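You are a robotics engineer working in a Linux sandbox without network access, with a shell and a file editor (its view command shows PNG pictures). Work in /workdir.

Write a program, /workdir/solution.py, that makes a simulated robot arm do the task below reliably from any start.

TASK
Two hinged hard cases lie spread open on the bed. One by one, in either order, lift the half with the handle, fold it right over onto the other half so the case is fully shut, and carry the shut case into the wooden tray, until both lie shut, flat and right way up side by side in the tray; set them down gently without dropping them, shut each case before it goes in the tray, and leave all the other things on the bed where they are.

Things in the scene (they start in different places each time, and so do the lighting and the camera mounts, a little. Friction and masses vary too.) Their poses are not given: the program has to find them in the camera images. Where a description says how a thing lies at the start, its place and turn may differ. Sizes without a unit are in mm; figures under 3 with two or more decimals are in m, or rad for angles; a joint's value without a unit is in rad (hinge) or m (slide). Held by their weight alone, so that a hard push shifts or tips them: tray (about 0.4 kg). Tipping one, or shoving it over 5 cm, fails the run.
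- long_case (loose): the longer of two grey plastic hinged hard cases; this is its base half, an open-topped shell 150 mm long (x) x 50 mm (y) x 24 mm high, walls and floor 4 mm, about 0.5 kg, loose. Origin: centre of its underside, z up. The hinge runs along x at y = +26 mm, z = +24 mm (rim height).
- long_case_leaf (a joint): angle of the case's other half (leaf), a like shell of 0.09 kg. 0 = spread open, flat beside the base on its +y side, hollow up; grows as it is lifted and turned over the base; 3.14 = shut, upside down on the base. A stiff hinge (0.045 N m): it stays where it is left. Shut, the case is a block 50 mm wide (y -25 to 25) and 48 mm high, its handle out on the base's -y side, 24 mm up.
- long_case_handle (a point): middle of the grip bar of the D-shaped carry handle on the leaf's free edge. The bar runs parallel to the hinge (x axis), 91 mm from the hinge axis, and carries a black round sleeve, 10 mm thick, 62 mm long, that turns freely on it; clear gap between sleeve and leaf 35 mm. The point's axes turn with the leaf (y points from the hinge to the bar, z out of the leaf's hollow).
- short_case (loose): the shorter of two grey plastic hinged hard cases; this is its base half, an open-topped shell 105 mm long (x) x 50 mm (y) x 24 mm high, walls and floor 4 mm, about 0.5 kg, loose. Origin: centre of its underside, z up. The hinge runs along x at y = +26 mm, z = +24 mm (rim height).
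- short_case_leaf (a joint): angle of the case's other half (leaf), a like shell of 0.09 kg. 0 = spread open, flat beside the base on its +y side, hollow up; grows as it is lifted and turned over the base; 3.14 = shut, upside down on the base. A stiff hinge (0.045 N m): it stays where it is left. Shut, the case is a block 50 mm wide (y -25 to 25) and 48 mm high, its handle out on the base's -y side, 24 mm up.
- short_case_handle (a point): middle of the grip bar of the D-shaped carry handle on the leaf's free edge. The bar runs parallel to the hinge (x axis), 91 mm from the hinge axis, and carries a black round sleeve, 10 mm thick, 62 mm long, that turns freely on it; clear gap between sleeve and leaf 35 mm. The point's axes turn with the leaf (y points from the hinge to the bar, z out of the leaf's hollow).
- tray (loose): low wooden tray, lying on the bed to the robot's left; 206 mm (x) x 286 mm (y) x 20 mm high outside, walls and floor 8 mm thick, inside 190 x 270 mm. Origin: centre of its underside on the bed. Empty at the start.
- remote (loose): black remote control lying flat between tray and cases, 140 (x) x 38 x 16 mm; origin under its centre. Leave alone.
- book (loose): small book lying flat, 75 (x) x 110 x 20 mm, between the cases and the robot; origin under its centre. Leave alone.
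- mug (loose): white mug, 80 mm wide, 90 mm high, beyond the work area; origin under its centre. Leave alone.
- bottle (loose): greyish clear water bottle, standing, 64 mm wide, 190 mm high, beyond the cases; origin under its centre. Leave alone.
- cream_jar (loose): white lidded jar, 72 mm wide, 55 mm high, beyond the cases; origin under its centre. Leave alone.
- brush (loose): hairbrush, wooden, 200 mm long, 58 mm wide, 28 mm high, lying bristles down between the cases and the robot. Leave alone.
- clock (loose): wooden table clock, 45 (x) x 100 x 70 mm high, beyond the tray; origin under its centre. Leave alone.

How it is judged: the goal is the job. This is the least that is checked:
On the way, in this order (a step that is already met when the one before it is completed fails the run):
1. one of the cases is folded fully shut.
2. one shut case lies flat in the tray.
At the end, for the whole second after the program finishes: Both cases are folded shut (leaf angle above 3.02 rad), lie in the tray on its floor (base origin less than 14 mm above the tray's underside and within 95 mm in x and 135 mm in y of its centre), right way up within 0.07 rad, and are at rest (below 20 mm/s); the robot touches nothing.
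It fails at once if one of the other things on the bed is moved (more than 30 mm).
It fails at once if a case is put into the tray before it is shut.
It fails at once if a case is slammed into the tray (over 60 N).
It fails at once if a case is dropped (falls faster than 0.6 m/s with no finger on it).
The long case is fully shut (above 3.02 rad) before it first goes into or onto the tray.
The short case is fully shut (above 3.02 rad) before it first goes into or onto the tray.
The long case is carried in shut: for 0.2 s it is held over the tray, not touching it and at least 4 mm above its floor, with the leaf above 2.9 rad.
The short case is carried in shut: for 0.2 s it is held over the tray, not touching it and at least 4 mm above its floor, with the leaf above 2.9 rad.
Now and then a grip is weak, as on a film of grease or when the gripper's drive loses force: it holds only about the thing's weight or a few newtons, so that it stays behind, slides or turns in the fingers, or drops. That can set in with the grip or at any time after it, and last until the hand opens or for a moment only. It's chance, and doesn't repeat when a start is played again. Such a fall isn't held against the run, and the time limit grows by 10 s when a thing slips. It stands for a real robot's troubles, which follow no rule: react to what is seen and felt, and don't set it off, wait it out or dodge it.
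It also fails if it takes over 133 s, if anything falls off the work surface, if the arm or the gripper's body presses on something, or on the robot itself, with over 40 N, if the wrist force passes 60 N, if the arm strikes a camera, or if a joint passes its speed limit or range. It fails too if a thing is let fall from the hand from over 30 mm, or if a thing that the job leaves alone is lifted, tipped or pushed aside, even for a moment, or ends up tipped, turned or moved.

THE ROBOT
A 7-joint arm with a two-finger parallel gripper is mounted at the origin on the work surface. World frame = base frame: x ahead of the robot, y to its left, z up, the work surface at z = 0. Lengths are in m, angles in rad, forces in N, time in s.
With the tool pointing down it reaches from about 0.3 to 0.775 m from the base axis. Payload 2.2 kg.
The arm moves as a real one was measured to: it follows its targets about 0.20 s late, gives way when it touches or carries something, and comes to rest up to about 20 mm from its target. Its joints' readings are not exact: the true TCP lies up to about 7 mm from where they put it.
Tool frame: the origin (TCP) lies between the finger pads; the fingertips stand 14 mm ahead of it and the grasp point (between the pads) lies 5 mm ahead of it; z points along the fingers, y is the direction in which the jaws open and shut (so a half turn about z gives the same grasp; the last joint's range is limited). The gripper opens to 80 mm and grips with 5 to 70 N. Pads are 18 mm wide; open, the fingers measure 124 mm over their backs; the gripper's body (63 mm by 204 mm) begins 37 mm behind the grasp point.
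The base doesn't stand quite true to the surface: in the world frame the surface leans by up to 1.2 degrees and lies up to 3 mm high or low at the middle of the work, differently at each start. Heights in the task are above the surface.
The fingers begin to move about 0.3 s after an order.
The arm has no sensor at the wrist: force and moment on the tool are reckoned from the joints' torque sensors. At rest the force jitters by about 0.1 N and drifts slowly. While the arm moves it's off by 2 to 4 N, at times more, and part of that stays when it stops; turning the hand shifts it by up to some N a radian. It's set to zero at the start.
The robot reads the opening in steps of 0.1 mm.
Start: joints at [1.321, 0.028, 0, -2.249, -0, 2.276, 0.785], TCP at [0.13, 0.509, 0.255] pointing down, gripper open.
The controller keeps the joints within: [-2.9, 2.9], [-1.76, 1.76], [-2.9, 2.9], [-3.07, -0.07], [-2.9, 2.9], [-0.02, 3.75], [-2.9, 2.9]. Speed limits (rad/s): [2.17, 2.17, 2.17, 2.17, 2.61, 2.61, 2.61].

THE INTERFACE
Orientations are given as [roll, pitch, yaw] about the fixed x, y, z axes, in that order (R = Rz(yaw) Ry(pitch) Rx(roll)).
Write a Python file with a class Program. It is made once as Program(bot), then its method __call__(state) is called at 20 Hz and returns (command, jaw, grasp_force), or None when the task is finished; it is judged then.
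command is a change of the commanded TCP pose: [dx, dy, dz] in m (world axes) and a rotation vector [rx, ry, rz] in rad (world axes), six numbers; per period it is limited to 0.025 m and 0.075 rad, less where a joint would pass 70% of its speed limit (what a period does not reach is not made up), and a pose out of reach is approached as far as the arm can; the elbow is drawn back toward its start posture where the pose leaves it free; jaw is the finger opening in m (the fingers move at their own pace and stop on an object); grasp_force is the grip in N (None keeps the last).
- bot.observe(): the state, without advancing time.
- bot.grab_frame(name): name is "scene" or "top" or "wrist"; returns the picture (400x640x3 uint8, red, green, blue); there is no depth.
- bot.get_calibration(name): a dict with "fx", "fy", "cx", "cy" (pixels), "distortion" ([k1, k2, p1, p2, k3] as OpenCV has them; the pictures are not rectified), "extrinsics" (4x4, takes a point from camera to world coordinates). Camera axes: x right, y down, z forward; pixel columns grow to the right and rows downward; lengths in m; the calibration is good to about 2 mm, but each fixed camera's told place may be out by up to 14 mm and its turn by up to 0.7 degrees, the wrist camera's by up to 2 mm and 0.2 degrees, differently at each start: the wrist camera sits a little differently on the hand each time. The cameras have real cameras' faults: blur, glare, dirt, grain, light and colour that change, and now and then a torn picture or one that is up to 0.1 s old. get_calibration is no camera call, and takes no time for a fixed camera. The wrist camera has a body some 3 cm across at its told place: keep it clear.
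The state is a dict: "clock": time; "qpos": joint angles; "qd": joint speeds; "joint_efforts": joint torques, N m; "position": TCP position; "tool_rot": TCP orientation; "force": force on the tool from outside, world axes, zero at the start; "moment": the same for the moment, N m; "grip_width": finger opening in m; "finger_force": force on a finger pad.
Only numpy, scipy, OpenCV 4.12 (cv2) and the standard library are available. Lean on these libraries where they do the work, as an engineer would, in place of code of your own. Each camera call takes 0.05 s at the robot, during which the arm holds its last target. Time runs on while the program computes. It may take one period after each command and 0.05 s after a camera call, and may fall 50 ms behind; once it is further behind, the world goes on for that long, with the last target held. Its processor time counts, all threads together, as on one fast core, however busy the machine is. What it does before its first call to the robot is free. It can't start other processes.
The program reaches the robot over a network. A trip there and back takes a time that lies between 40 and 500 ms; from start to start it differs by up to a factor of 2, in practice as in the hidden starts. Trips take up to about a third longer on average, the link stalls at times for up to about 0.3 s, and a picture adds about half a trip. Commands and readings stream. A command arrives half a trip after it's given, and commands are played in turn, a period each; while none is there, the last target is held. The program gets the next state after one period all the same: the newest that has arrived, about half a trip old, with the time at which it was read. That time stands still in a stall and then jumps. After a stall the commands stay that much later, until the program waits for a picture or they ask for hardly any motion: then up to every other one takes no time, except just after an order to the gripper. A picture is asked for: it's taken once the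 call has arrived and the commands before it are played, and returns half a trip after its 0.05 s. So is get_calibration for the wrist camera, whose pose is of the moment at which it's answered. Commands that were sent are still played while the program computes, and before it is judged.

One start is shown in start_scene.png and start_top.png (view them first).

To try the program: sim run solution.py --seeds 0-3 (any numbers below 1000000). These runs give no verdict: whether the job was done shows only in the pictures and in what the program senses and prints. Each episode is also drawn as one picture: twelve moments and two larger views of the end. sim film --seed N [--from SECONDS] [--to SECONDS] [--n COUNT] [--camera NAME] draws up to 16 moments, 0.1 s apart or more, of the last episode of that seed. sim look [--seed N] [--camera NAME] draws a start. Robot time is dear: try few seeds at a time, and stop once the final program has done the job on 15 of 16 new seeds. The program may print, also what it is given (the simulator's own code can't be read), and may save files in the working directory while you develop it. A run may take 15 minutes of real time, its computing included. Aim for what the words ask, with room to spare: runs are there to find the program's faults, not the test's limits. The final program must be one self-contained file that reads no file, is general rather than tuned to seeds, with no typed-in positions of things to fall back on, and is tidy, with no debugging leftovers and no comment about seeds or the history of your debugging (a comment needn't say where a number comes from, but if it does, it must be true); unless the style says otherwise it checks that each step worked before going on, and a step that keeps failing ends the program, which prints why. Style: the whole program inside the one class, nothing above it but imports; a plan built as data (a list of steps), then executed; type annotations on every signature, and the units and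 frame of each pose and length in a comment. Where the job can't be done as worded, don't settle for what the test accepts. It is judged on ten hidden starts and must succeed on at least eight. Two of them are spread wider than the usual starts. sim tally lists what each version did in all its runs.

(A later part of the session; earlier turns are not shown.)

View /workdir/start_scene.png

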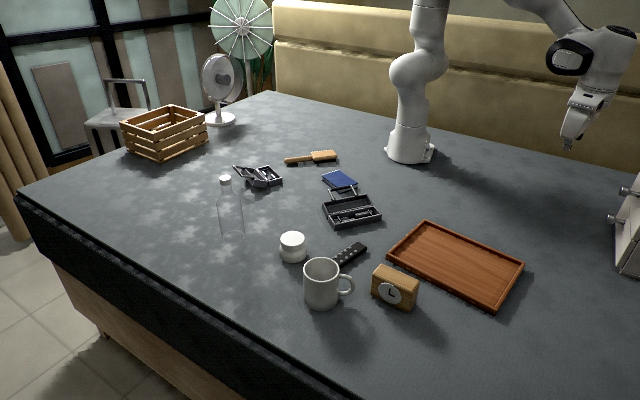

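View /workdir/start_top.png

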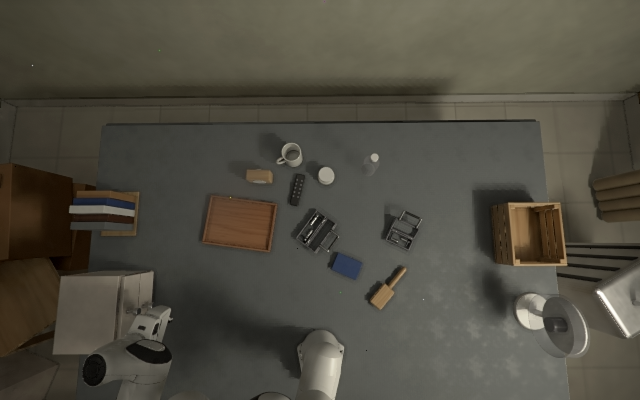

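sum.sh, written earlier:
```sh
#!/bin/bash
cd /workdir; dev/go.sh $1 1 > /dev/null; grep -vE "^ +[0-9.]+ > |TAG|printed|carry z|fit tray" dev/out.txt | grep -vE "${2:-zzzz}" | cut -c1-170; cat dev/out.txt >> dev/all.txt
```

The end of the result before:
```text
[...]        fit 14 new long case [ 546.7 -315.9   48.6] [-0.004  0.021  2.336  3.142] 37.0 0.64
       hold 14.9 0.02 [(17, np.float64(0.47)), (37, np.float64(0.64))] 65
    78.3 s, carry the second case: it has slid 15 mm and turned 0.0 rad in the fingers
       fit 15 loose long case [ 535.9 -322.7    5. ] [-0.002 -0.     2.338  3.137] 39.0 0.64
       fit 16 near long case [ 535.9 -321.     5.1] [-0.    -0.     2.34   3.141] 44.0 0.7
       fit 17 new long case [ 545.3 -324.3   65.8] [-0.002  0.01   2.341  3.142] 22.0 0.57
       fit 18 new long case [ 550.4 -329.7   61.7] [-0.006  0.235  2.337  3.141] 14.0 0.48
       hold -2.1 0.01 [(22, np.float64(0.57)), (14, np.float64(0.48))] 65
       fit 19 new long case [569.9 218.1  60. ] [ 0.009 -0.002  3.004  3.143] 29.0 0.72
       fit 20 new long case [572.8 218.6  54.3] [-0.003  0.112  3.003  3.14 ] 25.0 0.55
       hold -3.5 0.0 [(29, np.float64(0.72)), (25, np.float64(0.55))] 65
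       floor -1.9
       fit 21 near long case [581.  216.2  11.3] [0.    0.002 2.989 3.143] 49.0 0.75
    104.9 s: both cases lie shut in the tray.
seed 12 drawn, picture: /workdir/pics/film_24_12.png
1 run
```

```bash
cd /workdir && sim film --seed 10 --from 19 --to 27.5 --n 16 --camera wrist; sim film --seed 10 --from 91.5 --to 97 --n 12; python3 dev/show.py 10:4,5,14,17; python3 -c "
import pickle,numpy as np
np.set_printoptions(precision=3,suppress=True,linewidth=170)
L=pickle.load(open('dev/d/run10.pkl','rb'))['L']
for st,g,t,j,n,h in L[::3]:
    if 18.5<st['clock']<26.5 or 91.5<st['clock']<95: print(round(st['clock'],2),g[:3],st['position'],st['force'].round(1),round(st['grip_width']*1e3,1),round(st['finger_force'],1),j)"; ls -t pics | head -3
```

View /workdir/m.png

```text
picture: /workdir/pics/part_1_10.png
picture: /workdir/pics/part_2_10.png
18.55 [ 0.552 -0.009  0.075] [ 0.55  -0.011  0.076] [-2.  -0.8 -0.3] 28.6 0.0 0.0
18.71 [ 0.552 -0.009  0.075] [ 0.55  -0.011  0.076] [-1.  -1.1 -1. ] 13.3 0.8 0.0
18.86 [ 0.552 -0.009  0.075] [ 0.55  -0.011  0.076] [-2.8 -0.7 -0.1] 9.1 30.0 0.0
19.01 [ 0.553 -0.009  0.076] [ 0.55  -0.011  0.076] [-3.2 -0.8  0.1] 9.1 30.0 0.0
19.17 [ 0.556 -0.009  0.081] [ 0.55  -0.011  0.076] [-3.2 -0.9  0. ] 9.1 30.0 0.0
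19.32 [ 0.562 -0.01   0.09 ] [ 0.55  -0.011  0.076] [-3.3 -0.6  0.4] 9.1 30.0 0.0
19.47 [ 0.57  -0.01   0.098] [ 0.55  -0.011  0.076] [-3.9 -0.9  0.3] 9.1 30.0 0.0
19.61 [ 0.579 -0.01   0.105] [ 0.551 -0.011  0.076] [-4.   0.3 -1.2] 9.1 30.0 0.0
19.76 [ 0.588 -0.011  0.111] [ 0.557 -0.011  0.081] [-4.1 -1.6 -0.7] 9.1 30.0 0.0
19.91 [ 0.598 -0.011  0.116] [ 0.565 -0.011  0.088] [-3.3 -1.2 -1.7] 9.1 30.0 0.0
20.06 [ 0.609 -0.011  0.12 ] [ 0.574 -0.012  0.096] [-2.8  0.4  0.6] 9.1 30.0 0.0
20.22 [ 0.619 -0.012  0.122] [ 0.583 -0.012  0.105] [-1.6 -1.2 -1.4] 9.1 30.0 0.0
20.37 [ 0.629 -0.012  0.123] [ 0.592 -0.013  0.112] [ 0.4 -1.7 -2.9] 9.1 30.0 0.0
20.51 [ 0.638 -0.013  0.123] [ 0.601 -0.013  0.116] [ 0.5  0.3 -0.5] 9.1 30.0 0.0
20.67 [ 0.646 -0.013  0.122] [ 0.611 -0.013  0.12 ] [-2.9 -0.5 -0.9] 9.1 30.0 0.0
20.81 [ 0.655 -0.013  0.12 ] [ 0.621 -0.014  0.123] [-1.  -0.9  1.2] 9.1 30.0 0.0
20.97 [ 0.663 -0.014  0.117] [ 0.63  -0.014  0.124] [-2.3 -0.7  0.5] 9.1 30.0 0.0
21.11 [ 0.671 -0.014  0.114] [ 0.638 -0.014  0.125] [-2.4  0.5  2.1] 9.1 30.0 0.0
21.25 [ 0.678 -0.014  0.11 ] [ 0.646 -0.014  0.125] [-0.9 -1.4  1.9] 9.1 30.0 0.0
21.41 [ 0.685 -0.015  0.105] [ 0.655 -0.015  0.124] [-1.7 -0.2  1.5] 9.1 30.0 0.0
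21.56 [ 0.692 -0.015  0.1  ] [ 0.664 -0.015  0.122] [-1.4  0.4  4.3] 9.1 30.0 0.0
21.71 [ 0.698 -0.015  0.093] [ 0.672 -0.015  0.119] [ 0.  -0.6  1.5] 9.9 1.0 0.0
22.13 [ 0.699 -0.016  0.091] [ 0.688 -0.018  0.097] [-0.3 -0.6 -0.9] 29.1 0.0 0.0
22.27 [ 0.699 -0.016  0.091] [ 0.693 -0.018  0.092] [-1.2  0.3 -0.6] 23.7 0.0 0.0
22.43 [ 0.699 -0.016  0.091] [ 0.694 -0.018  0.089] [-0.6  0.3 -0.3] 8.4 0.4 0.0
22.58 [ 0.699 -0.016  0.091] [ 0.694 -0.018  0.089] [-0.9 -0.5 -0.2] 0.4 0.3 0.017224
23.0 [ 0.699 -0.016  0.091] [ 0.695 -0.018  0.09 ] [-2.9  0.2 -0.2] 0.4 0.2 0.017224
23.15 [ 0.699 -0.016  0.091] [ 0.695 -0.018  0.09 ] [-2.4  0.  -0.5] 3.3 0.0 0.017224
23.3 [ 0.699 -0.016  0.091] [ 0.696 -0.018  0.09 ] [-2.3 -0.3 -1.3] 15.4 0.0 0.017224
23.43 [ 0.699 -0.016  0.091] [ 0.696 -0.018  0.09 ] [-2.4 -0.7 -0.9] 17.1 0.0 0.017224
23.6 [ 0.699 -0.016  0.092] [ 0.696 -0.018  0.09 ] [-2.2 -0.6 -0.8] 17.3 0.0 0.017224
23.74 [ 0.697 -0.015  0.1  ] [ 0.696 -0.018  0.09 ] [-2.1 -0.6 -1.1] 17.3 0.0 0.017224
23.89 [ 0.693 -0.015  0.116] [ 0.696 -0.018  0.09 ] [-2.  -0.5 -1. ] 17.3 0.0 0.017224
24.04 [ 0.689 -0.015  0.13 ] [ 0.696 -0.018  0.091] [-2.6 -1.2 -0.6] 17.3 0.0 0.017224
24.2 [ 0.688 -0.015  0.135] [ 0.697 -0.018  0.092] [-0.8 -0.2 -2.5] 17.3 0.0 0.017224
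24.34 [ 0.693 -0.021  0.137] [ 0.7   -0.018  0.1  ] [-2.9  0.7 -3.7] 17.3 2.1 0.017224
24.49 [ 0.693 -0.021  0.16 ] [ 0.699 -0.018  0.11 ] [-0.5 -1.4 -5.4] 17.3 2.2 0.017224
24.65 [ 0.693 -0.021  0.21 ] [ 0.697 -0.018  0.118] [-0.8  0.6 -3.2] 17.3 2.0 0.017224
24.79 [ 0.693 -0.021  0.21 ] [ 0.697 -0.017  0.121] [-0.8  1.2 -4.2] 17.3 2.5 0.017224
24.94 [ 0.693 -0.021  0.21 ] [ 0.697 -0.017  0.13 ] [ 0.2 -1.4 -9.1] 17.3 3.9 0.017224
25.07 [ 0.673 -0.017  0.255] [ 0.696 -0.017  0.157] [-1.5  0.6 -9.1] 17.3 3.1 0.017224
25.24 [ 0.66  -0.015  0.285] [ 0.688 -0.018  0.191] [-1.9 -1.  -5. ] 17.3 2.7 0.017224
25.39 [ 0.658 -0.014  0.29 ] [ 0.68  -0.018  0.204] [-0.6 -0.4 -6.2] 17.3 3.4 0.017224
25.82 [ 0.658 -0.014  0.29 ] [ 0.666 -0.016  0.275] [-1.6 -0.7  1.4] 17.3 0.0 0.017224
25.95 [ 0.658 -0.014  0.29 ] [ 0.664 -0.016  0.287] [-0.8 -0.2  1.6] 17.3 0.0 0.017224
26.12 [ 0.658 -0.014  0.29 ] [ 0.663 -0.016  0.288] [ 0.2 -1.2 -0.8] 17.3 0.0 0.017224
26.27 [ 0.658 -0.014  0.29 ] [ 0.662 -0.016  0.286] [ 0.2 -1.4 -0.3] 17.3 0.0 0.017224
26.43 [ 0.658 -0.014  0.29 ] [ 0.661 -0.016  0.286] [ 0.7 -1.1 -0.6] 17.3 0.0 0.017224
91.6 [ 0.584 -0.182  0.094] [ 0.607 -0.282  0.091] [ 0.4 -3.1 -6.3] 49.6 65.0 0.0
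91.75 [ 0.579 -0.152  0.094] [ 0.604 -0.25   0.092] [ 0.5 -2.2 -4.7] 49.6 65.0 0.0
91.9 [ 0.573 -0.123  0.094] [ 0.6   -0.219  0.092] [-1.6 -3.3 -6.9] 49.6 65.0 0.0
92.05 [ 0.568 -0.093  0.094] [ 0.593 -0.19   0.093] [-0.7 -1.4 -6.1] 49.6 65.0 0.0
92.21 [ 0.562 -0.064  0.094] [ 0.586 -0.159  0.093] [-1.6 -3.9 -6.6] 49.6 65.0 0.0
92.36 [ 0.556 -0.034  0.094] [ 0.58  -0.129  0.093] [-0.2 -2.1 -6.5] 49.6 65.0 0.0
92.51 [ 0.551 -0.005  0.094] [ 0.575 -0.1    0.095] [-2.1 -2.1 -0.1] 52.6 0.0 0.0
92.64 [0.545 0.025 0.094] [ 0.571 -0.073  0.101] [ 1.  -1.6  0.8] 53.6 0.0 0.0
92.79 [0.539 0.054 0.094] [ 0.565 -0.044  0.105] [-0.1 -2.3  0.5] 53.6 0.0 0.0
92.95 [0.534 0.084 0.094] [ 0.558 -0.012  0.105] [ 0.4 -1.6  0. ] 52.9 0.0 0.0
93.1 [0.53  0.103 0.094] [0.551 0.017 0.105] [-0.9 -3.   0.4] 40.4 0.0 0.0
93.52 [0.53  0.103 0.094] [0.534 0.098 0.105] [ 0.  -3.   0.7] 1.4 0.0 0.0
93.67 [0.53  0.103 0.094] [0.531 0.11  0.106] [-0.1 -2.2  1.2] 0.4 0.0 0.0
94.08 [0.53  0.103 0.094] [0.531 0.107 0.106] [-0.4 -2.1  0.4] 0.4 0.0 0.0
94.22 [0.53  0.103 0.094] [0.531 0.106 0.106] [-0.5 -1.  -0.1] 0.4 0.0 0.0
94.37 [0.53  0.103 0.094] [0.531 0.106 0.106] [-0.3 -0.7 -0.3] 0.4 0.0 0.016408
94.78 [0.53  0.103 0.094] [0.532 0.105 0.105] [ 0.9 -0.9  0.3] 0.4 0.0 0.016408
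94.93 [0.53  0.103 0.094] [0.532 0.106 0.105] [ 0.7 -1.  -0.8] 0.4 0.0 0.016408
part_2_10.png
part_1_10.png
film_24_12.png
```

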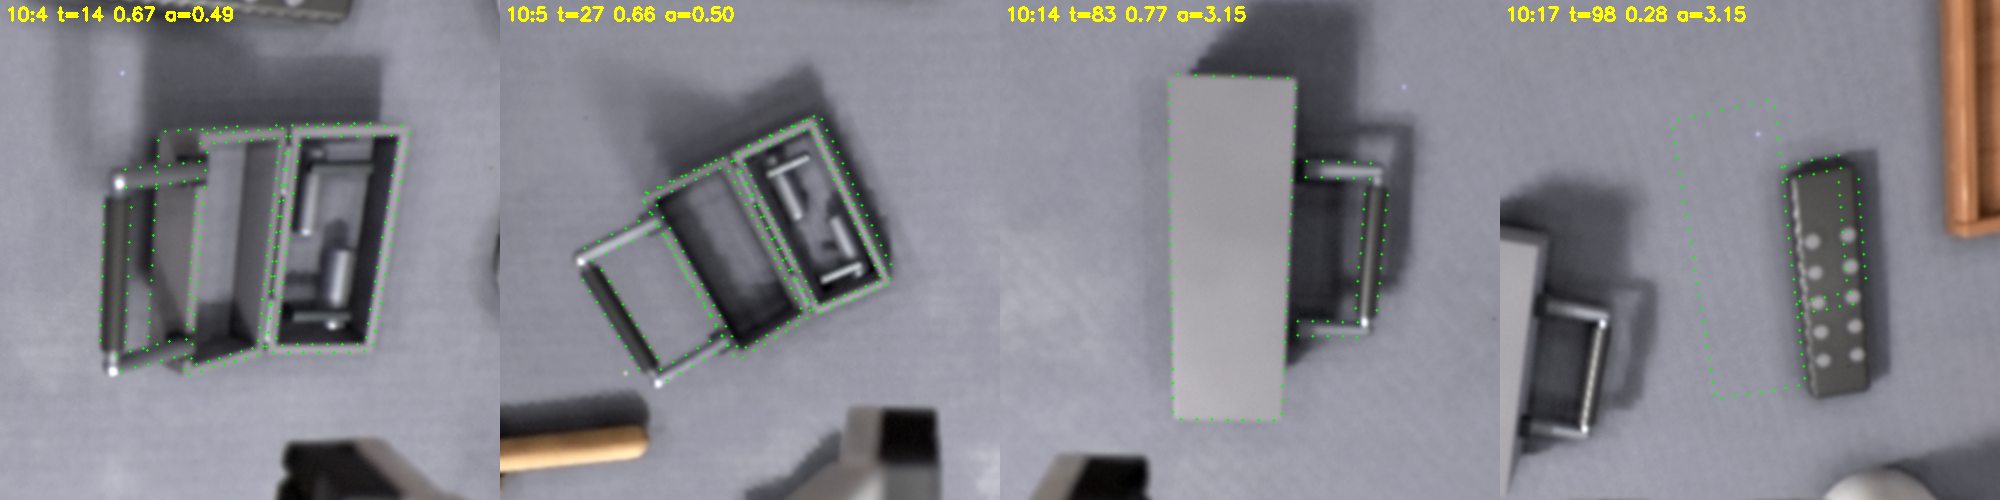

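```bash
cd /workdir && python3 - <<'E'
import sys,re; sys.path.insert(0,'dev'); from ed import F
f=F('solution.py')
f.t=re.sub(r'\n *print\("   .*','',f.t); f.rep("        self.dbg = fits\n","")
f.rep('''        yield from self._grip(width, self.BAR_FORCE)
        yield from self._move(arc, 0.075, 0.8)''' if 0 else '''        yield from self._grip(width, self.BAR_FORCE)
        yield from self._move(arc, 0.075, 1.1)
        yield from self._set_jaw(width + 0.02, self.BAR_FORCE)
''','''        yield from self._grip(width, self.BAR_FORCE)
        yield from self._move(arc, 0.075, 1.1)
        yield from self._set_jaw(self.JAW_BAR, self.BAR_FORCE)
''')
f.between('''        self.held_width = 0.0
        yield from self._settle()''',"        yield from self._move([self._drawn_back(0.045)]",'''        self.held_width = 0.0
        yield from self._settle()
        if self.gripping:  # wide enough that a bar caught behind the pads comes free
            yield from self._set_jaw(np.clip(self.state["grip_width"] + 0.016, 0.042, self.JAW_OPEN), self.BAR_FORCE)
''')
f.rep('''        self.jaw, self.grip_force, self.held_width = jaw, force, 0.0
''','''        self.jaw, self.grip_force, self.gripping, self.held_width = jaw, force, jaw == 0, 0.0
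''')
f.rep("        self.held_width = 0.0  # m, of","        self.gripping = False  # the fingers have been closed to hold something\n        self.last_contact = self.goal  # hand pose at which the pads last felt what they hold\n        self.held_width = 0.0  # m, of")
f.rep('''        if self.held_width and abs(self.state["grip_width"] - self.held_width) > 0.005:
            self.held_width = 0.0
            raise self.Setback("it slipped from the fingers")
''','''        if self.held_width:
            if abs(self.state["grip_width"] - self.held_width) > 0.005:
                self.held_width = 0.0
                raise self.Setback("it slipped from the fingers")
            if self.state["finger_force"] > 0.5:
                self.last_contact = self._hand()
''')
f.between("        slipped_at, self.held_width","        passed = 1",'''        self.held_width = 0.0
        yield from self._wait(0.4, "grip_width", 0.0003)
        if self.state["grip_width"] < 0.02:
            x, y, _, yaw = self.last_contact[:4]
            in_tray = (np.abs(self._in_tray_frame(self.last_contact[:3])) < np.array(self.TRAY_SIZE) / 2)[:2].all()
            z = self.tray.pose[2] + self.TRAY_WALL if in_tray else case.pose[2]
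            case.pose = np.array([x, y, z, 0, 0, yaw - half_turns * np.pi, np.pi])
            return
''')
# search widening
f.rep('''        view = yield from self._look(case.pose[:3], self.SURVEY_Z - 0.04, self.goal[3])
        fit = self._fit_loose(view, case)
        if fit.strength < self.GOOD_FIT:
            raise self.Setback("it is not to be found again")
        case.pose, case.loose = fit.pose, False
''','''        for height, half in ((self.SURVEY_Z - 0.03, 0.07), (self.SURVEY_Z + 0.07, 0.15)):
            view = yield from self._look(case.pose[:3], height, self.goal[3])
            fit = self._fit_loose(view, case, half)
            if fit.strength > self.GOOD_FIT + 0.05:
                case.pose, case.loose = fit.pose, False
                return
        raise self.Setback("it is not to be found again")
''')
f.between("    def _fit_loose","    def _slide_in_hand",'''    def _fit_loose(self, view: View, case: Body, half: float) -> Fit:
        """Fits a case that got away, up to half (m) each way from its last known pose: shut and flat, shut and
        tilted, or open to any angle."""
        field, last = self._sharp_edges(view), case.pose * [1, 1, 1, 0, 0, 1, 1]
        guesses = self._scan(view, field, case, self._varied(last, np.arange(-0.5, 0.51, 0.04), [np.pi]), half, 0.002, 5)
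        flat = self._best_fit(view, field, case, guesses, self.SHUT_SPREAD * [1, 1, 2, 1, 1, 1, 1])
        likely = np.array([*flat.pose[:2], *last[2:5], *flat.pose[5:]]) if flat.strength > self.CHANCE else last

        slopes = np.arange(-0.3, 0.31, 0.1)
        poses = [likely + [0, 0, (abs(pitch) * case.size[0] + abs(roll) * case.size[1]) / 2, roll, pitch, 0, 0]
                 for roll, pitch in itertools.product(2 * slopes, slopes)]
        poses = np.vstack([self._varied(pose, (-0.04, 0, 0.04), [np.pi], (0, 0.012)) for pose in poses])
        tilted = self._best_fit(view, field, case, self._scan(view, field, case, poses, 0.02, 0.002, 5), self.TILTED_SPREAD)

        poses = np.vstack([self._varied(pose, (-0.06, 0, 0.06), np.arange(0, 2.95, 0.06)) for pose in (likely, last)])
        guesses = self._scan(view, field, case, poses, 0.016, 0.002, 5) + self._guess_open_case(view, field, case, last[:3])
        return self._likelier(self._likelier(flat, tilted), self._best_fit(view, field, case, guesses, self.NEW_SPREAD))

''')
f.rep("        if self._is_stowed(index):\n            return\n","        if case.carried_in and self._is_stowed(index):\n            return\n")
f.rep("        case.pose = slot\n","        case.pose, case.carried_in = slot, True\n").rep("        slot[:2] = self._hand()[:2]\n","        case.pose[:2] = self._hand()[:2]\n")
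f.rep("off its pose, and tilted\n","off its pose, and tilted\n        carried_in: bool = False  # it has been held shut over its place in the tray\n")
f.rep("< 0.775)","< 0.785)").rep("np.array([0.60, 0.03]), np.array([0.39, 0.60])","np.array([0.63, 0.0]), np.array([0.42, 0.63])")
f.save()
f=F('dev/wrap.py')
f.rep("def _fit_loose(s,v,c): return s.note(c,super()._fit_loose(v,c),'loose')","""def _fit_loose(s,v,c,h): return s.note(c,super()._fit_loose(v,c,h),'loose')
    def _slide_in_hand(s,*a):
        r=super()._slide_in_hand(*a); print('   hold',round(r[0]*1e3,1),round(r[1],2)); return r
    def _lower_onto(s,hands,speed):
        yield from super()._lower_onto(hands,speed); print('   touch',round((s._hand()[2]-hands[-1][2])*1e3,1))""")
f.rep("if body.pose is None or not body.hinged","if s.stepname.startswith('find') or not body.hinged").save()
E
FAULT='{"fold the first case":45,"carry the second case":55}' dev/sum.sh 10; FAULT='{"carry the first case":62}' dev/sum.sh 13;  FAULT='{"carry the first case":52,"fold the second case":18}' dev/sum.sh 14
```

```text
seed 10: ran (119.6 s, 7.56 s of it while the program computed)
  peaks (forces smoothed over 0.04 s; joint_speed as a share of its limit): {'wrist_N': 16.34, 'joint_speed': 0.4}
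       fit 0 new tray [511.2 349.5   7.7] [ 0.005  0.001 -0.165  0.   ] 62.0 0.91
       fit 1 new long case [ 625.4 -290.8    0.2] [ 0.01  -0.003  2.393  0.426] 138.0 0.65
       fit 2 new short case [ 626.4 -291.8    0.1] [ 0.008 -0.     2.391  0.442] 91.0 0.56
       fit 3 new short case [658.2 -12.3   2.1] [0.006 0.    1.518 0.49 ] 132.0 0.73
       fold long case 0.93 (-1, 0.0, -0.3, 0.015, 0.0)
       fold short case 1.41 (0, 0.0, 0.0, 0.0, 0.036)
       fit 4 near short case [658.  -14.3   2.6] [0.    0.007 1.528 0.491] 96.0 0.67
       fold short case 1.26 (0, 0.0, 0.0, 0.0, 0.036)
       fold short case 1.26 (0, 0.0, 0.0, 0.0, 0.036)
    21.3 INJECT fold the first case [ 0.614 -0.012  0.121  1.528  0.     0.007]
    22.0 s, fold the first case: it slipped from the fingers
       fit 5 loose short case [643.1 -15.3   1.4] [-0.001  0.001  1.521  1.895] 53.0 0.56
       fit 6 near short case [642.  -13.3   1.6] [-0.    -0.     1.524  1.897] 65.0 0.64
       fold short case 1.34 (0, 0.0, 0.0, 0.0, 0.0)
       touch 0.5
       fit 7 near short case [643.5 -13.5   1.6] [0.    0.002 1.527 3.142] 41.0 0.73
       hold 1.2 0.01
       hold -0.1 0.02
       touch -0.2
       fit 8 near short case [518.4 397.2  16.7] [ 0.001 -0.001  2.992  3.143] 41.0 0.74
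       fit 9 near long case [ 628.1 -294.7   -1.9] [ 0.012 -0.     2.394  0.466] 119.0 0.69
       fold long case 1.11 (0, 0.0, -0.3, 0.0, 0.018)
       fold long case 1.11 (0, 0.0, -0.3, 0.0, 0.018)
       touch 2.4
       fit 10 near long case [ 609.6 -314.2    2. ] [0.005 0.001 2.372 3.152] 50.0 0.77
       hold 2.3 0.0
    90.4 INJECT carry the second case [ 0.573 -0.123  0.094  2.57   0.     0.   ]
    92.3 s, carry the second case: it slipped from the fingers
       fit 11 loose long case [567.5 -87.9   4.1] [-0.001 -0.     2.63   3.139] 47.0 0.73
       fit 12 near long case [566.  -86.1   4.4] [ 0.002 -0.     2.632  3.146] 50.0 0.77
       hold 3.4 0.0
       hold -0.1 0.03
       touch 1.4
       fit 13 near long case [500.1 265.5  16.6] [ 0.001 -0.002  2.984  3.143] 49.0 0.75
    117.9 s: both cases lie shut in the tray.
seed 10 drawn, picture: /workdir/pics/film_25_10.png
1 run
seed 13: ran (67.3 s, 6.49 s of it while the program computed)
  peaks (forces smoothed over 0.04 s; joint_speed as a share of its limit): {'wrist_N': 2.39, 'joint_speed': 0.5}
       fit 0 new tray [554.2 284.5   6. ] [ 0.001 -0.002 -0.121  0.   ] 61.0 0.9
       fit 1 new long case [453.9 -23.8   0.7] [ 0.    -0.002  3.077  0.043] 70.0 0.44
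       fit 2 new short case [475.9 -25.1  -3.2] [-0.001 -0.012  3.099  0.596] 92.0 0.59
       fit 3 new long case [ 548.4 -221.6    1.6] [0.006 0.001 3.787 0.058] 164.0 0.71
       fold long case 0.06 (-1, 0.0, 0.0, 0.0, 0.0)
       fold short case 0.0 (-1, 0.0, 0.0, 0.0, 0.0)
       fit 4 near short case [476.1 -19.6  -5.6] [-0.001  0.001  3.089  0.432] 96.0 0.64
       fold short case 0.0 (-1, 0.0, 0.0, 0.0, 0.0)
       fold short case 0.0 (-1, 0.0, 0.0, 0.0, 0.0)
    19.2 s, fold the first case: the fingers closed to 0 mm, not 10 mm
       fit 5 loose short case [476.4 -25.7  -4.6] [-0.002 -0.004  3.085  0.547] 109.0 0.62
       fit 6 near short case [476.5 -20.3  -6. ] [-0.001  0.001  3.089  0.436] 97.0 0.64
       fold short case 0.0 (-1, 0.0, 0.0, 0.0, 0.0)
       fold short case 0.0 (-1, 0.0, 0.0, 0.0, 0.0)
    33.7 s, fold the first case: the fingers closed to 0 mm, not 10 mm
       fit 7 loose short case [476.5 -26.3  -4.6] [-0.002 -0.004  3.084  0.552] 107.0 0.62
       fit 8 near short case [476.4 -20.7  -6.3] [-0.001  0.001  3.088  0.437] 97.0 0.64
       fold short case 0.0 (-1, 0.0, 0.0, 0.0, 0.0)
       fold short case 0.0 (-1, 0.0, 0.0, 0.0, 0.0)
    48.5 s, fold the first case: the fingers closed to 0 mm, not 10 mm
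       fit 9 loose short case [476.5 -26.1  -4.8] [-0.003 -0.003  3.084  0.548] 109.0 0.62
       fit 10 near short case [476.4 -20.7  -6.4] [-0.     0.002  3.088  0.438] 98.0 0.64
       fold short case 0.0 (-1, 0.0, 0.0, 0.0, 0.0)
       fold short case 0.0 (-1, 0.0, 0.0, 0.0, 0.0)
    62.7 s, fold the first case: the fingers closed to 0 mm, not 10 mm
    Giving up: could not fold the first case in 4 tries.
seed 13 drawn, picture: /workdir/pics/film_26_13.png
1 run
seed 14: ran (122.72 s, 6.76 s of it while the program computed)
  peaks (forces smoothed over 0.04 s; joint_speed as a share of its limit): {'wrist_N': 20.78, 'joint_speed': 0.58}
       fit 0 new tray [642.7 235.9   2.8] [-0.01  -0.01   0.116  0.   ] 60.0 0.89
       fit 1 new long case [418.8 -80.7  -0.4] [-0.003 -0.004  3.597  0.442] 141.0 0.66
       fit 2 new short case [438.8 -70.9   0.7] [-0.003 -0.004  3.597  0.453] 90.0 0.55
       fit 3 new short case [ 559.5 -203.6    1.7] [ 0.    -0.008  4.262  0.237] 119.0 0.7
       fold long case 0.05 (-1, 0.0, 0.0, 0.0, 0.0)
       fold short case 0.31 (-1, 0.2, 0.0, 0.0, 0.0)
       fit 4 near long case [419.  -78.7  -2. ] [ 0.012 -0.001  3.602  0.462] 113.0 0.66
       fold long case 0.0 (-1, 0.0, 0.0, 0.0, 0.0)
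       fold long case 0.0 (-1, 0.0, 0.0, 0.0, 0.0)
       touch 1.8
       fit 5 near long case [425.9 -81.    1.6] [ 0.004 -0.     3.604  3.15 ] 51.0 0.77
       hold -0.1 0.01
    38.2 INJECT carry the first case [0.511 0.068 0.089 0.322 0.    0.   ]
    40.3 s, carry the first case: it slipped from the fingers
       fit 6 loose long case [512.9 109.   16.7] [0.011 0.211 3.302 3.142] 45.0 0.73
       fit 7 near long case [511.6 110.3  17.6] [0.034 0.215 3.306 3.142] 41.0 0.69
       hold 6.0 0.06
       hold 5.7 0.02
       touch -0.2
       fit 8 near long case [633.6 283.4  10.3] [0.001 0.003 3.236 3.145] 46.0 0.72
       fit 9 near short case [ 560.8 -203.1    1.7] [ 0.007 -0.014  4.265  0.249] 116.0 0.7
       fold short case 0.2 (-1, 0.2, 0.0, 0.0, 0.0)
       fold short case 0.2 (-1, 0.2, 0.0, 0.0, 0.0)
    77.2 INJECT fold the second case [ 0.639 -0.239  0.098  1.124 -0.207  0.014]
    77.9 s, fold the second case: it slipped from the fingers
       fit 10 loose short case [ 564.8 -208.     3.7] [ 0.    -0.011  4.275  0.751] 126.0 0.74
       fit 11 near short case [ 565.  -204.7    1.8] [ 0.005 -0.011  4.27   0.755] 97.0 0.67
       fold short case 0.0 (-1, 0.0, 0.0, 0.0, 0.0)
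       fold short case 0.0 (-1, 0.0, 0.0, 0.0, 0.0)
       touch 0.7
       fit 12 near short case [ 566.  -206.9    2.4] [ 0.003 -0.002  4.275  3.149] 43.0 0.76
       hold -0.1 0.01
       hold 0.0 0.01
       touch -0.3
       fit 13 near short case [659.2 153.7  10.5] [0.002 0.002 3.253 3.146] 38.0 0.7
    121.0 s: both cases lie shut in the tray.
seed 14 drawn, picture: /workdir/pics/film_27_14.png
1 run
```

```bash
cd /workdir && cat > dev/t10.py <<'E'
exec(open('dev/tv.py').read())
d=pickle.load(open('dev/d/run13.pkl','rb')); b=P._case('s',.105); out=[]
for i,alt in ((4,None),(4,5),(5,None)):
    k,name,r,prev,sp=d['F'][i]; cam,im,c,st,step=d['S'][k]; v=P._view(cam,im,c); fl=P._sharp_edges(v); p=r[0]
    if alt:
        for a in np.arange(.35,.75,.04):
            g=P._scan(v,fl,b,P._varied(d['F'][alt][2][0],[0],[a],(-.002,0,.002)),.009,.00075,1); f=P._best_fit(v,fl,b,g,P.NEW_SPREAD); print(round(a,2),f[0]*[1e3,1e3,1e3,1,1,1,1],f[1:])
            if abs(a-.55)<.01: p=f[0]
    e=cv2.cvtColor((fl[...,2]*255).astype(np.uint8),8)
    im=cv2.undistort(im[:,:,::-1].copy(),np.array([[c['fx'],0,c['cx']],[0,c['fy'],c['cy']],[0,0,1]]),c['distortion']); col=[]
    m=P._project(v,b,p[None])[0][0].mean(0); m=m[:2]/m[2]*3.3
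    for x in (cv2.convertScaleAbs(im,alpha=1.6),e):
        x=cv2.resize(x,None,fx=3.3,fy=3.3,interpolation=cv2.INTER_CUBIC); draw(x,v,b,p,3.3,(0,255,0) if not col else (0,0,255)); col.append(cv2.getRectSubPix(x,(660,600),(float(m[0]),float(m[1]))))
    out.append(np.vstack(col))
cv2.imwrite('m.png',np.hstack(out))
E
python3 dev/t10.py
```

View /workdir/m.png

```text
0.35 [476.083 -19.222  -6.335  -0.002  -0.      3.088   0.425] (np.float64(96.42579508113238), np.float64(0.6374581867737402))
0.39 [476.047 -19.48   -5.818  -0.002  -0.001   3.089   0.432] (np.float64(96.34582194912409), np.float64(0.637722554696797))
0.43 [475.957 -19.74   -5.251  -0.003  -0.002   3.09    0.438] (np.float64(96.06871419332924), np.float64(0.6369939869471515))
0.47 [476.093 -22.685   0.894   0.004  -0.005   3.09    0.489] (np.float64(92.54545603164053), np.float64(0.6278063900806874))
0.51 [475.822 -20.933  -2.737  -0.     -0.011   3.095   0.567] (np.float64(79.35427409214246), np.float64(0.5746100195700091))
0.55 [475.783 -21.172  -2.184   0.     -0.011   3.095   0.57 ] (np.float64(77.82681902890104), np.float64(0.5679014875717142))
0.59 [475.743 -21.326  -1.864   0.     -0.012   3.096   0.573] (np.float64(76.43050910365905), np.float64(0.5615533918882024))
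0.63 [475.74  -21.312  -1.882  -0.     -0.011   3.095   0.573] (np.float64(76.20287302162538), np.float64(0.5605003051561064))
0.67 [475.759 -17.635  -9.799  -0.005  -0.01    3.103   0.71 ] (np.float64(57.95913364862112), np.float64(0.4868154290958974))
0.71 [475.837 -17.744  -9.55   -0.005  -0.008   3.101   0.712] (np.float64(57.69990178596488), np.float64(0.4858119537464708))
```

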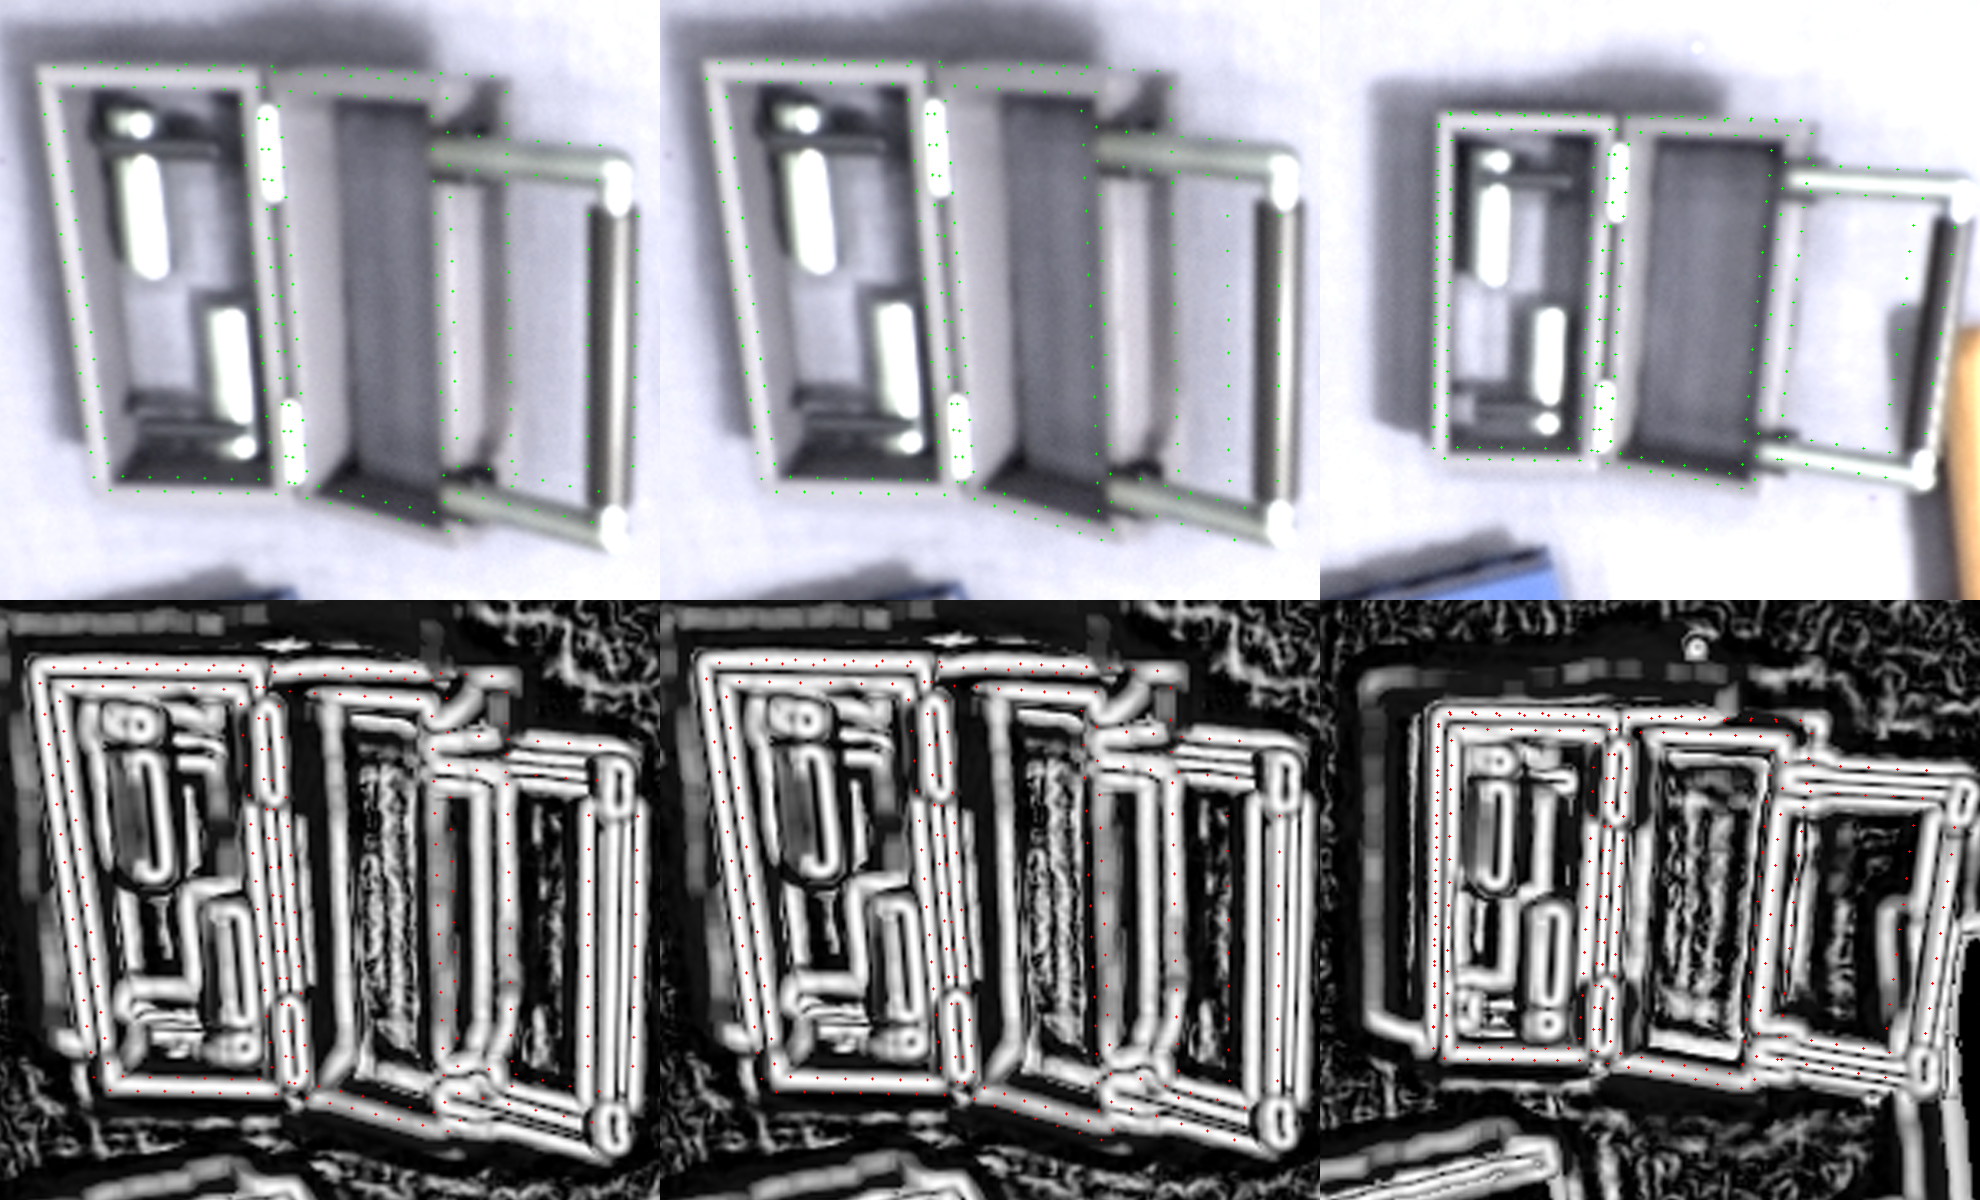

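```bash
cd /workdir && cat > dev/t11.py <<'E'
import sys,pickle,glob,cv2,numpy as np
np.set_printoptions(precision=1,suppress=True,linewidth=220)
src=open('solution.py').read()
def variant(gamma,bloom):
    s=src.replace("        return np.where((no_edge_near",f"        field[..., :2] = cls._edge_field(light ** {gamma}, 1)[..., :2]\n        outline[..., :2] *= ({gamma} * soft ** ({gamma} - 1))[..., None]\n        return np.where((no_edge_near")
    if bloom:
        s=s.replace("            slope = np.where(sign == 0","            raw = slope\n            slope = np.where(sign == 0")
        a=s.index("            weighted = jacobian.T"); b=s.index("        return pose\n",a)
        s=s[:a]+f'''            jacobian = np.column_stack([jacobian, -np.sign(raw[:, 1:-1][pick])])
            weighted = jacobian.T * weight[pick] / reach ** 2
            sp = np.append(spread, {bloom})
            step = np.linalg.solve(weighted @ jacobian + np.diag(sp ** -2.0), weighted @ place[pick] + np.append(prior - pose, 0) / sp ** 2)
            pose = pose + step[:7]; cls.bl = step[7]
'''+s[b:]
    g={}; exec(s,g); return g['Program'].__new__(g['Program'])
data=[]
for f in sorted(glob.glob('dev/d/run*.pkl')):
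    d=pickle.load(open(f,'rb'))
    for w in ('first','second'):
        z=[(l[0]['position'][2],l[0]['clock']) for l in d['L'] if l[4]==f'press the {w} case shut' and l[0]['clock']<(45 if w=='first' else 200)]
        fs=[x for x in d['F'] if d['S'][x[0]][4]==f'measure the {w} case' and x[3] is not None]
        if fs and (z or '13' in f):
            k,name,r,prev,_=fs[0]; k0=[x for x in d['F'] if x[1]==name and x[3] is None and np.allclose(x[2][0][:3],prev[:3])]
            data.append((f[9:-4],name,d['S'][k][:3],prev,min(z)[0]-.062 if z else np.nan,d['S'][k0[0][0]][:3]))
print([x[0] for x in data])
for gamma,bloom in eval(sys.argv[1]):
    P=variant(gamma,bloom); e=[];e0=[];an=[];bl=[]
    for s,name,S,prev,z,S0 in data:
        b=P._case(name,P.CASE_LENGTHS[name]); b.pose=prev.copy(); f=P._fit_near(P._view(*S),b); e.append((f[0][2]-np.nan_to_num(z))*1e3); an.append(f[0][6]); bl.append(getattr(P,'bl',0))
        f0=P._fit_near(P._view(*S0),b); e0.append((f0[0][2]-np.nan_to_num(z))*1e3)
    ok=[not np.isnan(x[4]) for x in data]; e=np.array(e); e0=np.array(e0)
    print(gamma,bloom,'obl mean %.1f sd %.1f | survey mean %.1f sd %.1f | avg sd %.1f'%(e[ok].mean(),e[ok].std(),e0[ok].mean(),e0[ok].std(),(e+e0)[ok].std()/2),'\n ',e,'\n ',e0,'\n ',np.array(bl),np.array(an)[~np.array(ok)]*100)
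E
for v in "[(1,0),(1.6,0)]" "[(2.2,0),(3,0)]" "[(1,.5)]" "[(2.2,.5)]"; do OMP_NUM_THREADS=1 python3 dev/t11.py "$v" > "dev/v$v.txt" 2>&1 & done; wait; cat dev/v\[*
```

```text
['1', '1', '10', '10', '11', '12', '12', '13', '14', '14', '19', '19', '2', '2', '3', '3', '4', '4', '5', '5', '6', '6', '7', '7', '8', '8', '9', '9']
1 0.5 obl mean 0.1 sd 2.0 | survey mean 0.6 sd 1.1 | avg sd 1.5 
  [-0.6  0.6  0.7 -2.4 -4.1  2.2 -0.  -5.6 -1.6 -0.2 -2.2 -1.6  0.6  2.6  3.7  0.8 -3.3 -2.7 -0.3  1.9  0.6  1.  -1.1  2.6 -1.   3.7  2.8 -0.6] 
  [  0.6   1.4   0.6  -0.5  -2.4   1.8   1.6 -10.   -0.3   0.8   1.   -0.5   0.1   0.    1.3   0.4  -1.6  -0.7   0.4   1.1   1.7   2.6  -0.1   1.8   0.3   2.    1.3   1.5] 
  [ 0.1  0.2  0.2  0.   0.1  0.1  0.1 -0.   0.   0.1  0.   0.1  0.2  0.1  0.2  0.   0.2  0.   0.1  0.1  0.1  0.2  0.2  0.2  0.1  0.1  0.  -0. ] [43.3]
['1', '1', '10', '10', '11', '12', '12', '13', '14', '14', '19', '19', '2', '2', '3', '3', '4', '4', '5', '5', '6', '6', '7', '7', '8', '8', '9', '9']
1 0 obl mean 0.0 sd 2.1 | survey mean 0.5 sd 1.1 | avg sd 1.5 
  [-0.5  0.8  0.5 -2.5 -4.1  2.3 -0.  -5.6 -1.6 -0.7 -2.2 -1.9  0.6  2.6  4.1  0.6 -3.3 -2.7 -0.4  1.6  0.6  1.  -1.4  2.5 -1.1  3.7  2.8 -0.7] 
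  [  0.7   1.7   0.6  -0.4  -2.6   1.6   1.4 -10.4  -0.2   0.7   1.2  -0.6   0.4  -0.    1.2   0.2  -1.5  -0.3  -0.7   1.4   1.9   2.4  -0.4   1.6   0.2   1.4   1.3   1.4] 
  [0 0 0 0 0 0 0 0 0 0 0 0 0 0 0 0 0 0 0 0 0 0 0 0 0 0 0 0] [43.2]
1.6 0 obl mean 0.3 sd 2.2 | survey mean 0.9 sd 1.2 | avg sd 1.6 
  [-0.6  0.9  1.3 -2.1 -4.1  2.9 -0.1 -5.4 -1.4 -0.5 -2.1 -1.1  0.8  2.7  4.4  0.8 -3.  -2.4 -0.1  2.9  0.7  1.4 -1.   3.  -0.9  3.9  3.3 -0.4] 
  [ 0.9  2.   0.7  0.2 -2.1  2.   1.5 -9.8 -0.3  1.3  1.3 -0.2  0.4  0.1  1.7  0.7 -1.1  0.   0.5  0.9  2.9  2.7 -0.4  2.3  0.3  2.6  1.8  1.6] 
  [0 0 0 0 0 0 0 0 0 0 0 0 0 0 0 0 0 0 0 0 0 0 0 0 0 0 0 0] [44.]
['1', '1', '10', '10', '11', '12', '12', '13', '14', '14', '19', '19', '2', '2', '3', '3', '4', '4', '5', '5', '6', '6', '7', '7', '8', '8', '9', '9']
2.2 0.5 obl mean 0.5 sd 2.2 | survey mean 1.2 sd 1.3 | avg sd 1.6 
  [-0.5  1.   1.8 -2.1 -4.1  3.2 -0.1  1.4 -1.5  0.  -2.  -0.6  1.   2.9  4.7  0.7 -3.  -2.2  0.1  3.3  0.8  1.6 -0.4  3.3 -0.6  4.1  3.4 -0.3] 
  [ 1.3  2.1  0.7  0.5 -1.4  2.9  3.5 -9.3 -0.1  1.2  1.9  0.2  0.7  0.3  2.2  0.9 -1.1  0.3  0.4  1.5  3.   2.6 -0.4  2.8  0.2  3.3  2.   1.6] 
  [-0.1 -0.  -0.  -0.1 -0.1 -0.1 -0.1 -0.1 -0.1 -0.1 -0.1 -0.1 -0.  -0.1 -0.   0.1  0.1 -0.2 -0.1 -0.1 -0.1  0.  -0.  -0.  -0.1 -0.1 -0.2 -0.2] [49.9]
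['1', '1', '10', '10', '11', '12', '12', '13', '14', '14', '19', '19', '2', '2', '3', '3', '4', '4', '5', '5', '6', '6', '7', '7', '8', '8', '9', '9']
2.2 0 obl mean 0.6 sd 2.2 | survey mean 1.2 sd 1.3 | avg sd 1.6 
  [-0.7  1.   1.9 -1.7 -4.1  3.2 -0.1  1.5 -1.4 -0.  -2.  -0.5  1.   2.9  4.6  0.3 -2.9 -2.2  0.1  3.8  0.8  1.6 -0.6  3.3 -0.5  4.   3.6 -0.2] 
  [ 1.4  2.1  0.7  0.5 -1.1  3.   3.4 -9.3 -0.1  1.4  2.   0.3  0.7  0.3  2.3  1.  -1.1  0.3 -0.2  1.6  3.   2.4 -0.5  2.8  0.2  3.3  2.2  1.7] 
  [0 0 0 0 0 0 0 0 0 0 0 0 0 0 0 0 0 0 0 0 0 0 0 0 0 0 0 0] [50.]
3 0 obl mean 0.6 sd 2.5 | survey mean 1.4 sd 1.5 | avg sd 1.8 
  [-0.8  1.2  2.4 -1.3 -6.8  3.3  0.2  1.7 -1.8  0.2 -1.6 -0.   1.2  3.   4.8 -0.1 -2.3 -1.9  0.3  4.6  0.8  1.7 -0.1  3.6 -0.7  3.9  4.  -0.3] 
  [ 0.9  2.4  0.4  2.2 -0.2  3.3  3.3 -8.8 -0.5  2.6  1.9  0.6  1.   0.3  2.8  1.4 -1.4 -0.3 -0.9  1.8  2.8  2.7 -0.4  3.3  0.   4.   2.6  1.6] 
  [0 0 0 0 0 0 0 0 0 0 0 0 0 0 0 0 0 0 0 0 0 0 0 0 0 0 0 0] [50.5]
```

```bash
cd /workdir && python3 - <<'E'
s=open('dev/t11.py').read()
a=s.index("def variant"); b=s.index("data=[]")
s=s[:a]+'''def variant(gamma,opt):
    power,outer,multi=opt
    s=src.replace("        return np.where((no_edge_near",f"        field[..., :2] = cls._edge_field(light ** {gamma}, 1)[..., :2]\\n        outline[..., :2] *= ({gamma} * soft ** ({gamma} - 1))[..., None]\\n        return np.where((no_edge_near")
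    s=s.replace("np.sqrt(fine / crest)",f"(fine / crest) ** {power}")
    s=s.replace("facing * facing, 1)",f"facing * facing, np.where(edges.radius != 0, 1, {outer}))")
    s=s.replace("weighted = jacobian.T * weight[pick]","weighted = jacobian.T * seen[0, use] * weight[pick]")
    if multi:
        a=s.index("            poses = self._varied(pose, (-0.025"); b=s.index("        return self._likelier(*(")
        s=s[:a]+"""            guesses = [g for lift in (-0.006, -0.002, 0.002, 0.006) for g in self._scan(view, field, case, self._varied(pose, (-0.02, 0, 0.02), pose[6] + np.arange(-0.24, 0.25, 0.04), [lift]), 0.015, 0.0015, 2)]
            return self._best_fit(view, field, case, guesses, self.NEW_SPREAD)
"""+s[b:]
    g={}; exec(s,g); return g['Program'].__new__(g['Program'])
'''+s[b:].replace("np.array(bl),","")
open('dev/t11.py','w').write(s)
E
rm dev/v\[*; for v in "[(1,(.5,1,1)),(1,(2,1,1))]" "[(1,(1,.5,1)),(1,(2,.5,1))]" "[(1.5,(1,.5,1)),(1.5,(2,.5,1))]" "[(1,(3,.6,1)),(1,(1,.5,0))]"; do OMP_NUM_THREADS=1 python3 dev/t11.py "$v" > "dev/v$v.txt" 2>&1 & done; wait; cat dev/v\[* | grep -v "^\['"
```

```text
1 (0.5, 1, 1) obl mean 0.1 sd 2.2 | survey mean 0.5 sd 1.3 | avg sd 1.6 
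  [-0.3  0.8  0.6 -2.3 -4.   2.6  0.2 -6.  -1.8 -3.4 -2.2 -1.2  0.7  2.8  4.4  0.5 -3.5 -2.6 -0.2  1.5  1.3  1.3  0.5  2.7 -1.   3.8  3.  -0.3] 
  [  1.2   2.1   0.3  -0.4  -2.5   2.    1.8 -10.6  -0.5   0.8   0.4  -0.8  -0.1   0.2   1.3  -0.7  -2.1  -1.1  -0.2   1.    1.6   2.2   0.3   1.4  -0.2   3.2   1.4   1.3] 
  [42.9]
1 (2, 1, 1) obl mean 0.2 sd 2.1 | survey mean 0.6 sd 1.4 | avg sd 1.6 
  [-0.4  0.7  0.6 -2.6 -3.9  2.6  0.2  1.2 -1.9 -0.4 -2.2 -1.1  0.9  2.8  4.4  0.8 -3.1 -2.7 -0.2  1.7  1.2  1.3 -1.3  2.6 -1.   3.7  2.8 -0.8] 
  [  1.    1.9   0.2  -0.2  -2.1   1.8   1.1 -10.6   0.6   0.4  -2.7   0.9   0.3   0.1   0.8  -0.7  -1.3  -1.   -0.3   1.2   2.5   3.2   1.7   1.1  -0.2   3.3   1.6   1.3] 
  [49.2]
1 (1, 0.5, 1) obl mean -0.1 sd 2.1 | survey mean 0.2 sd 1.3 | avg sd 1.5 
  [-0.5  0.3  0.4 -2.7 -4.1  2.6  0.   1.  -1.8 -0.2 -2.3 -2.   0.2  2.   4.2 -0.1 -3.3 -2.7 -0.5  1.5  1.1  0.7 -1.7  1.9 -1.3  3.3  2.9 -1.2] 
  [ 0.   0.8  0.1 -1.  -0.1  1.4  0.7  3.   0.1  0.5  1.  -1.2 -0.5 -0.4 -0.  -3.4 -2.6 -1.  -0.2  1.   2.3  2.2  1.3  0.6 -1.3  2.1  1.4  0.7] 
  [49.2]
1 (2, 0.5, 1) obl mean -0.2 sd 2.1 | survey mean -0.1 sd 1.5 | avg sd 1.5 
  [-0.6  0.3  0.4 -2.8 -4.1  2.5 -0.   0.8 -2.  -0.4 -2.3 -2.5  0.2  2.6  4.2 -0.1 -3.3 -2.7 -0.5  1.5  0.6 -0.6 -1.7  1.3 -1.3  3.3  2.8 -1.3] 
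  [ 0.1  0.8  0.1 -0.2 -1.7  1.3  0.6  2.9  0.2  0.4 -2.9 -1.2 -1.  -0.4 -0.  -4.  -2.4 -0.6 -1.1  0.9  2.4  2.7  1.3  0.1 -1.4  1.2  1.4  0.7] 
  [48.8]
1 (3, 0.6, 1) obl mean -0.1 sd 2.1 | survey mean 0.1 sd 1.3 | avg sd 1.5 
  [-0.5  0.5  0.2 -2.6 -4.   2.4 -0.1  0.8 -1.8 -0.4 -2.3 -2.4  0.3  2.6  4.2  0.1 -3.3 -2.8 -0.6  1.2  0.4 -0.1 -1.5  1.4 -1.2  3.3  2.8  0.3] 
  [-0.   0.5 -0.2 -0.2 -1.8  1.3  0.7  3.1  0.3  0.4 -2.7 -1.2 -0.7 -0.2  0.4 -0.4 -2.1 -0.5 -0.8  1.   2.   2.9  2.3  0.3 -1.   0.7  1.2  1. ] 
  [48.8]
1 (1, 0.5, 0) obl mean -0.2 sd 2.0 | survey mean 0.1 sd 1.2 | avg sd 1.4 
  [-0.5  0.4  0.2 -2.6 -4.1  2.1  0.   0.2 -1.8 -0.2 -2.2 -2.2  0.   2.   3.8 -0.1 -3.3 -2.8 -0.7  1.   0.4  0.7 -1.6  1.9 -1.3  3.3  2.8 -1.2] 
  [ 0.   0.8 -0.2 -0.4 -2.1  1.4  0.7  0.2 -0.6  0.5  0.5 -1.2 -0.6 -0.4  0.4 -1.8 -2.6 -0.6 -0.6  0.5  1.8  2.1  1.3  0.5 -1.4  1.3  1.4  0.9] 
  [48.3]
1.5 (1, 0.5, 1) obl mean 0.2 sd 2.1 | survey mean 0.4 sd 1.4 | avg sd 1.5 
  [-0.6  0.3  0.6 -2.4 -4.   2.9 -0.1  1.5 -1.7  0.1 -2.3 -1.2  0.5  2.3  4.5  0.6 -3.  -2.4 -0.1  2.1  0.7  1.1 -1.5  2.6 -0.9  3.7  3.2 -1. ] 
  [-0.5  1.1  0.4 -0.3 -0.7  1.9  0.8  3.  -0.8  1.   1.1 -0.5 -0.1 -0.   1.1 -2.8 -2.8 -0.2  0.3  0.3  2.3  1.7  1.8  1.1 -0.9  3.5  1.5  1. ] 
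  [49.9]
1.5 (2, 0.5, 1) obl mean -0.0 sd 2.2 | survey mean 0.3 sd 1.4 | avg sd 1.5 
  [-0.5  0.7  0.8 -2.4 -3.9  2.9 -0.1  1.2 -1.7 -0.9 -2.3 -2.   0.2  2.3  4.5  0.7 -3.4 -2.8 -0.1  1.6  0.3  0.  -1.5  2.  -1.2  4.1  3.2 -1. ] 
  [-0.8  0.7  0.5 -0.3 -1.6  1.8  0.6  3.  -0.7  0.8  0.5 -0.6 -0.1 -0.   1.  -3.1 -2.9 -0.3  0.3  0.3  2.3  2.9  1.9  1.  -0.9  1.4  1.6  0.9] 
  [49.6]
```

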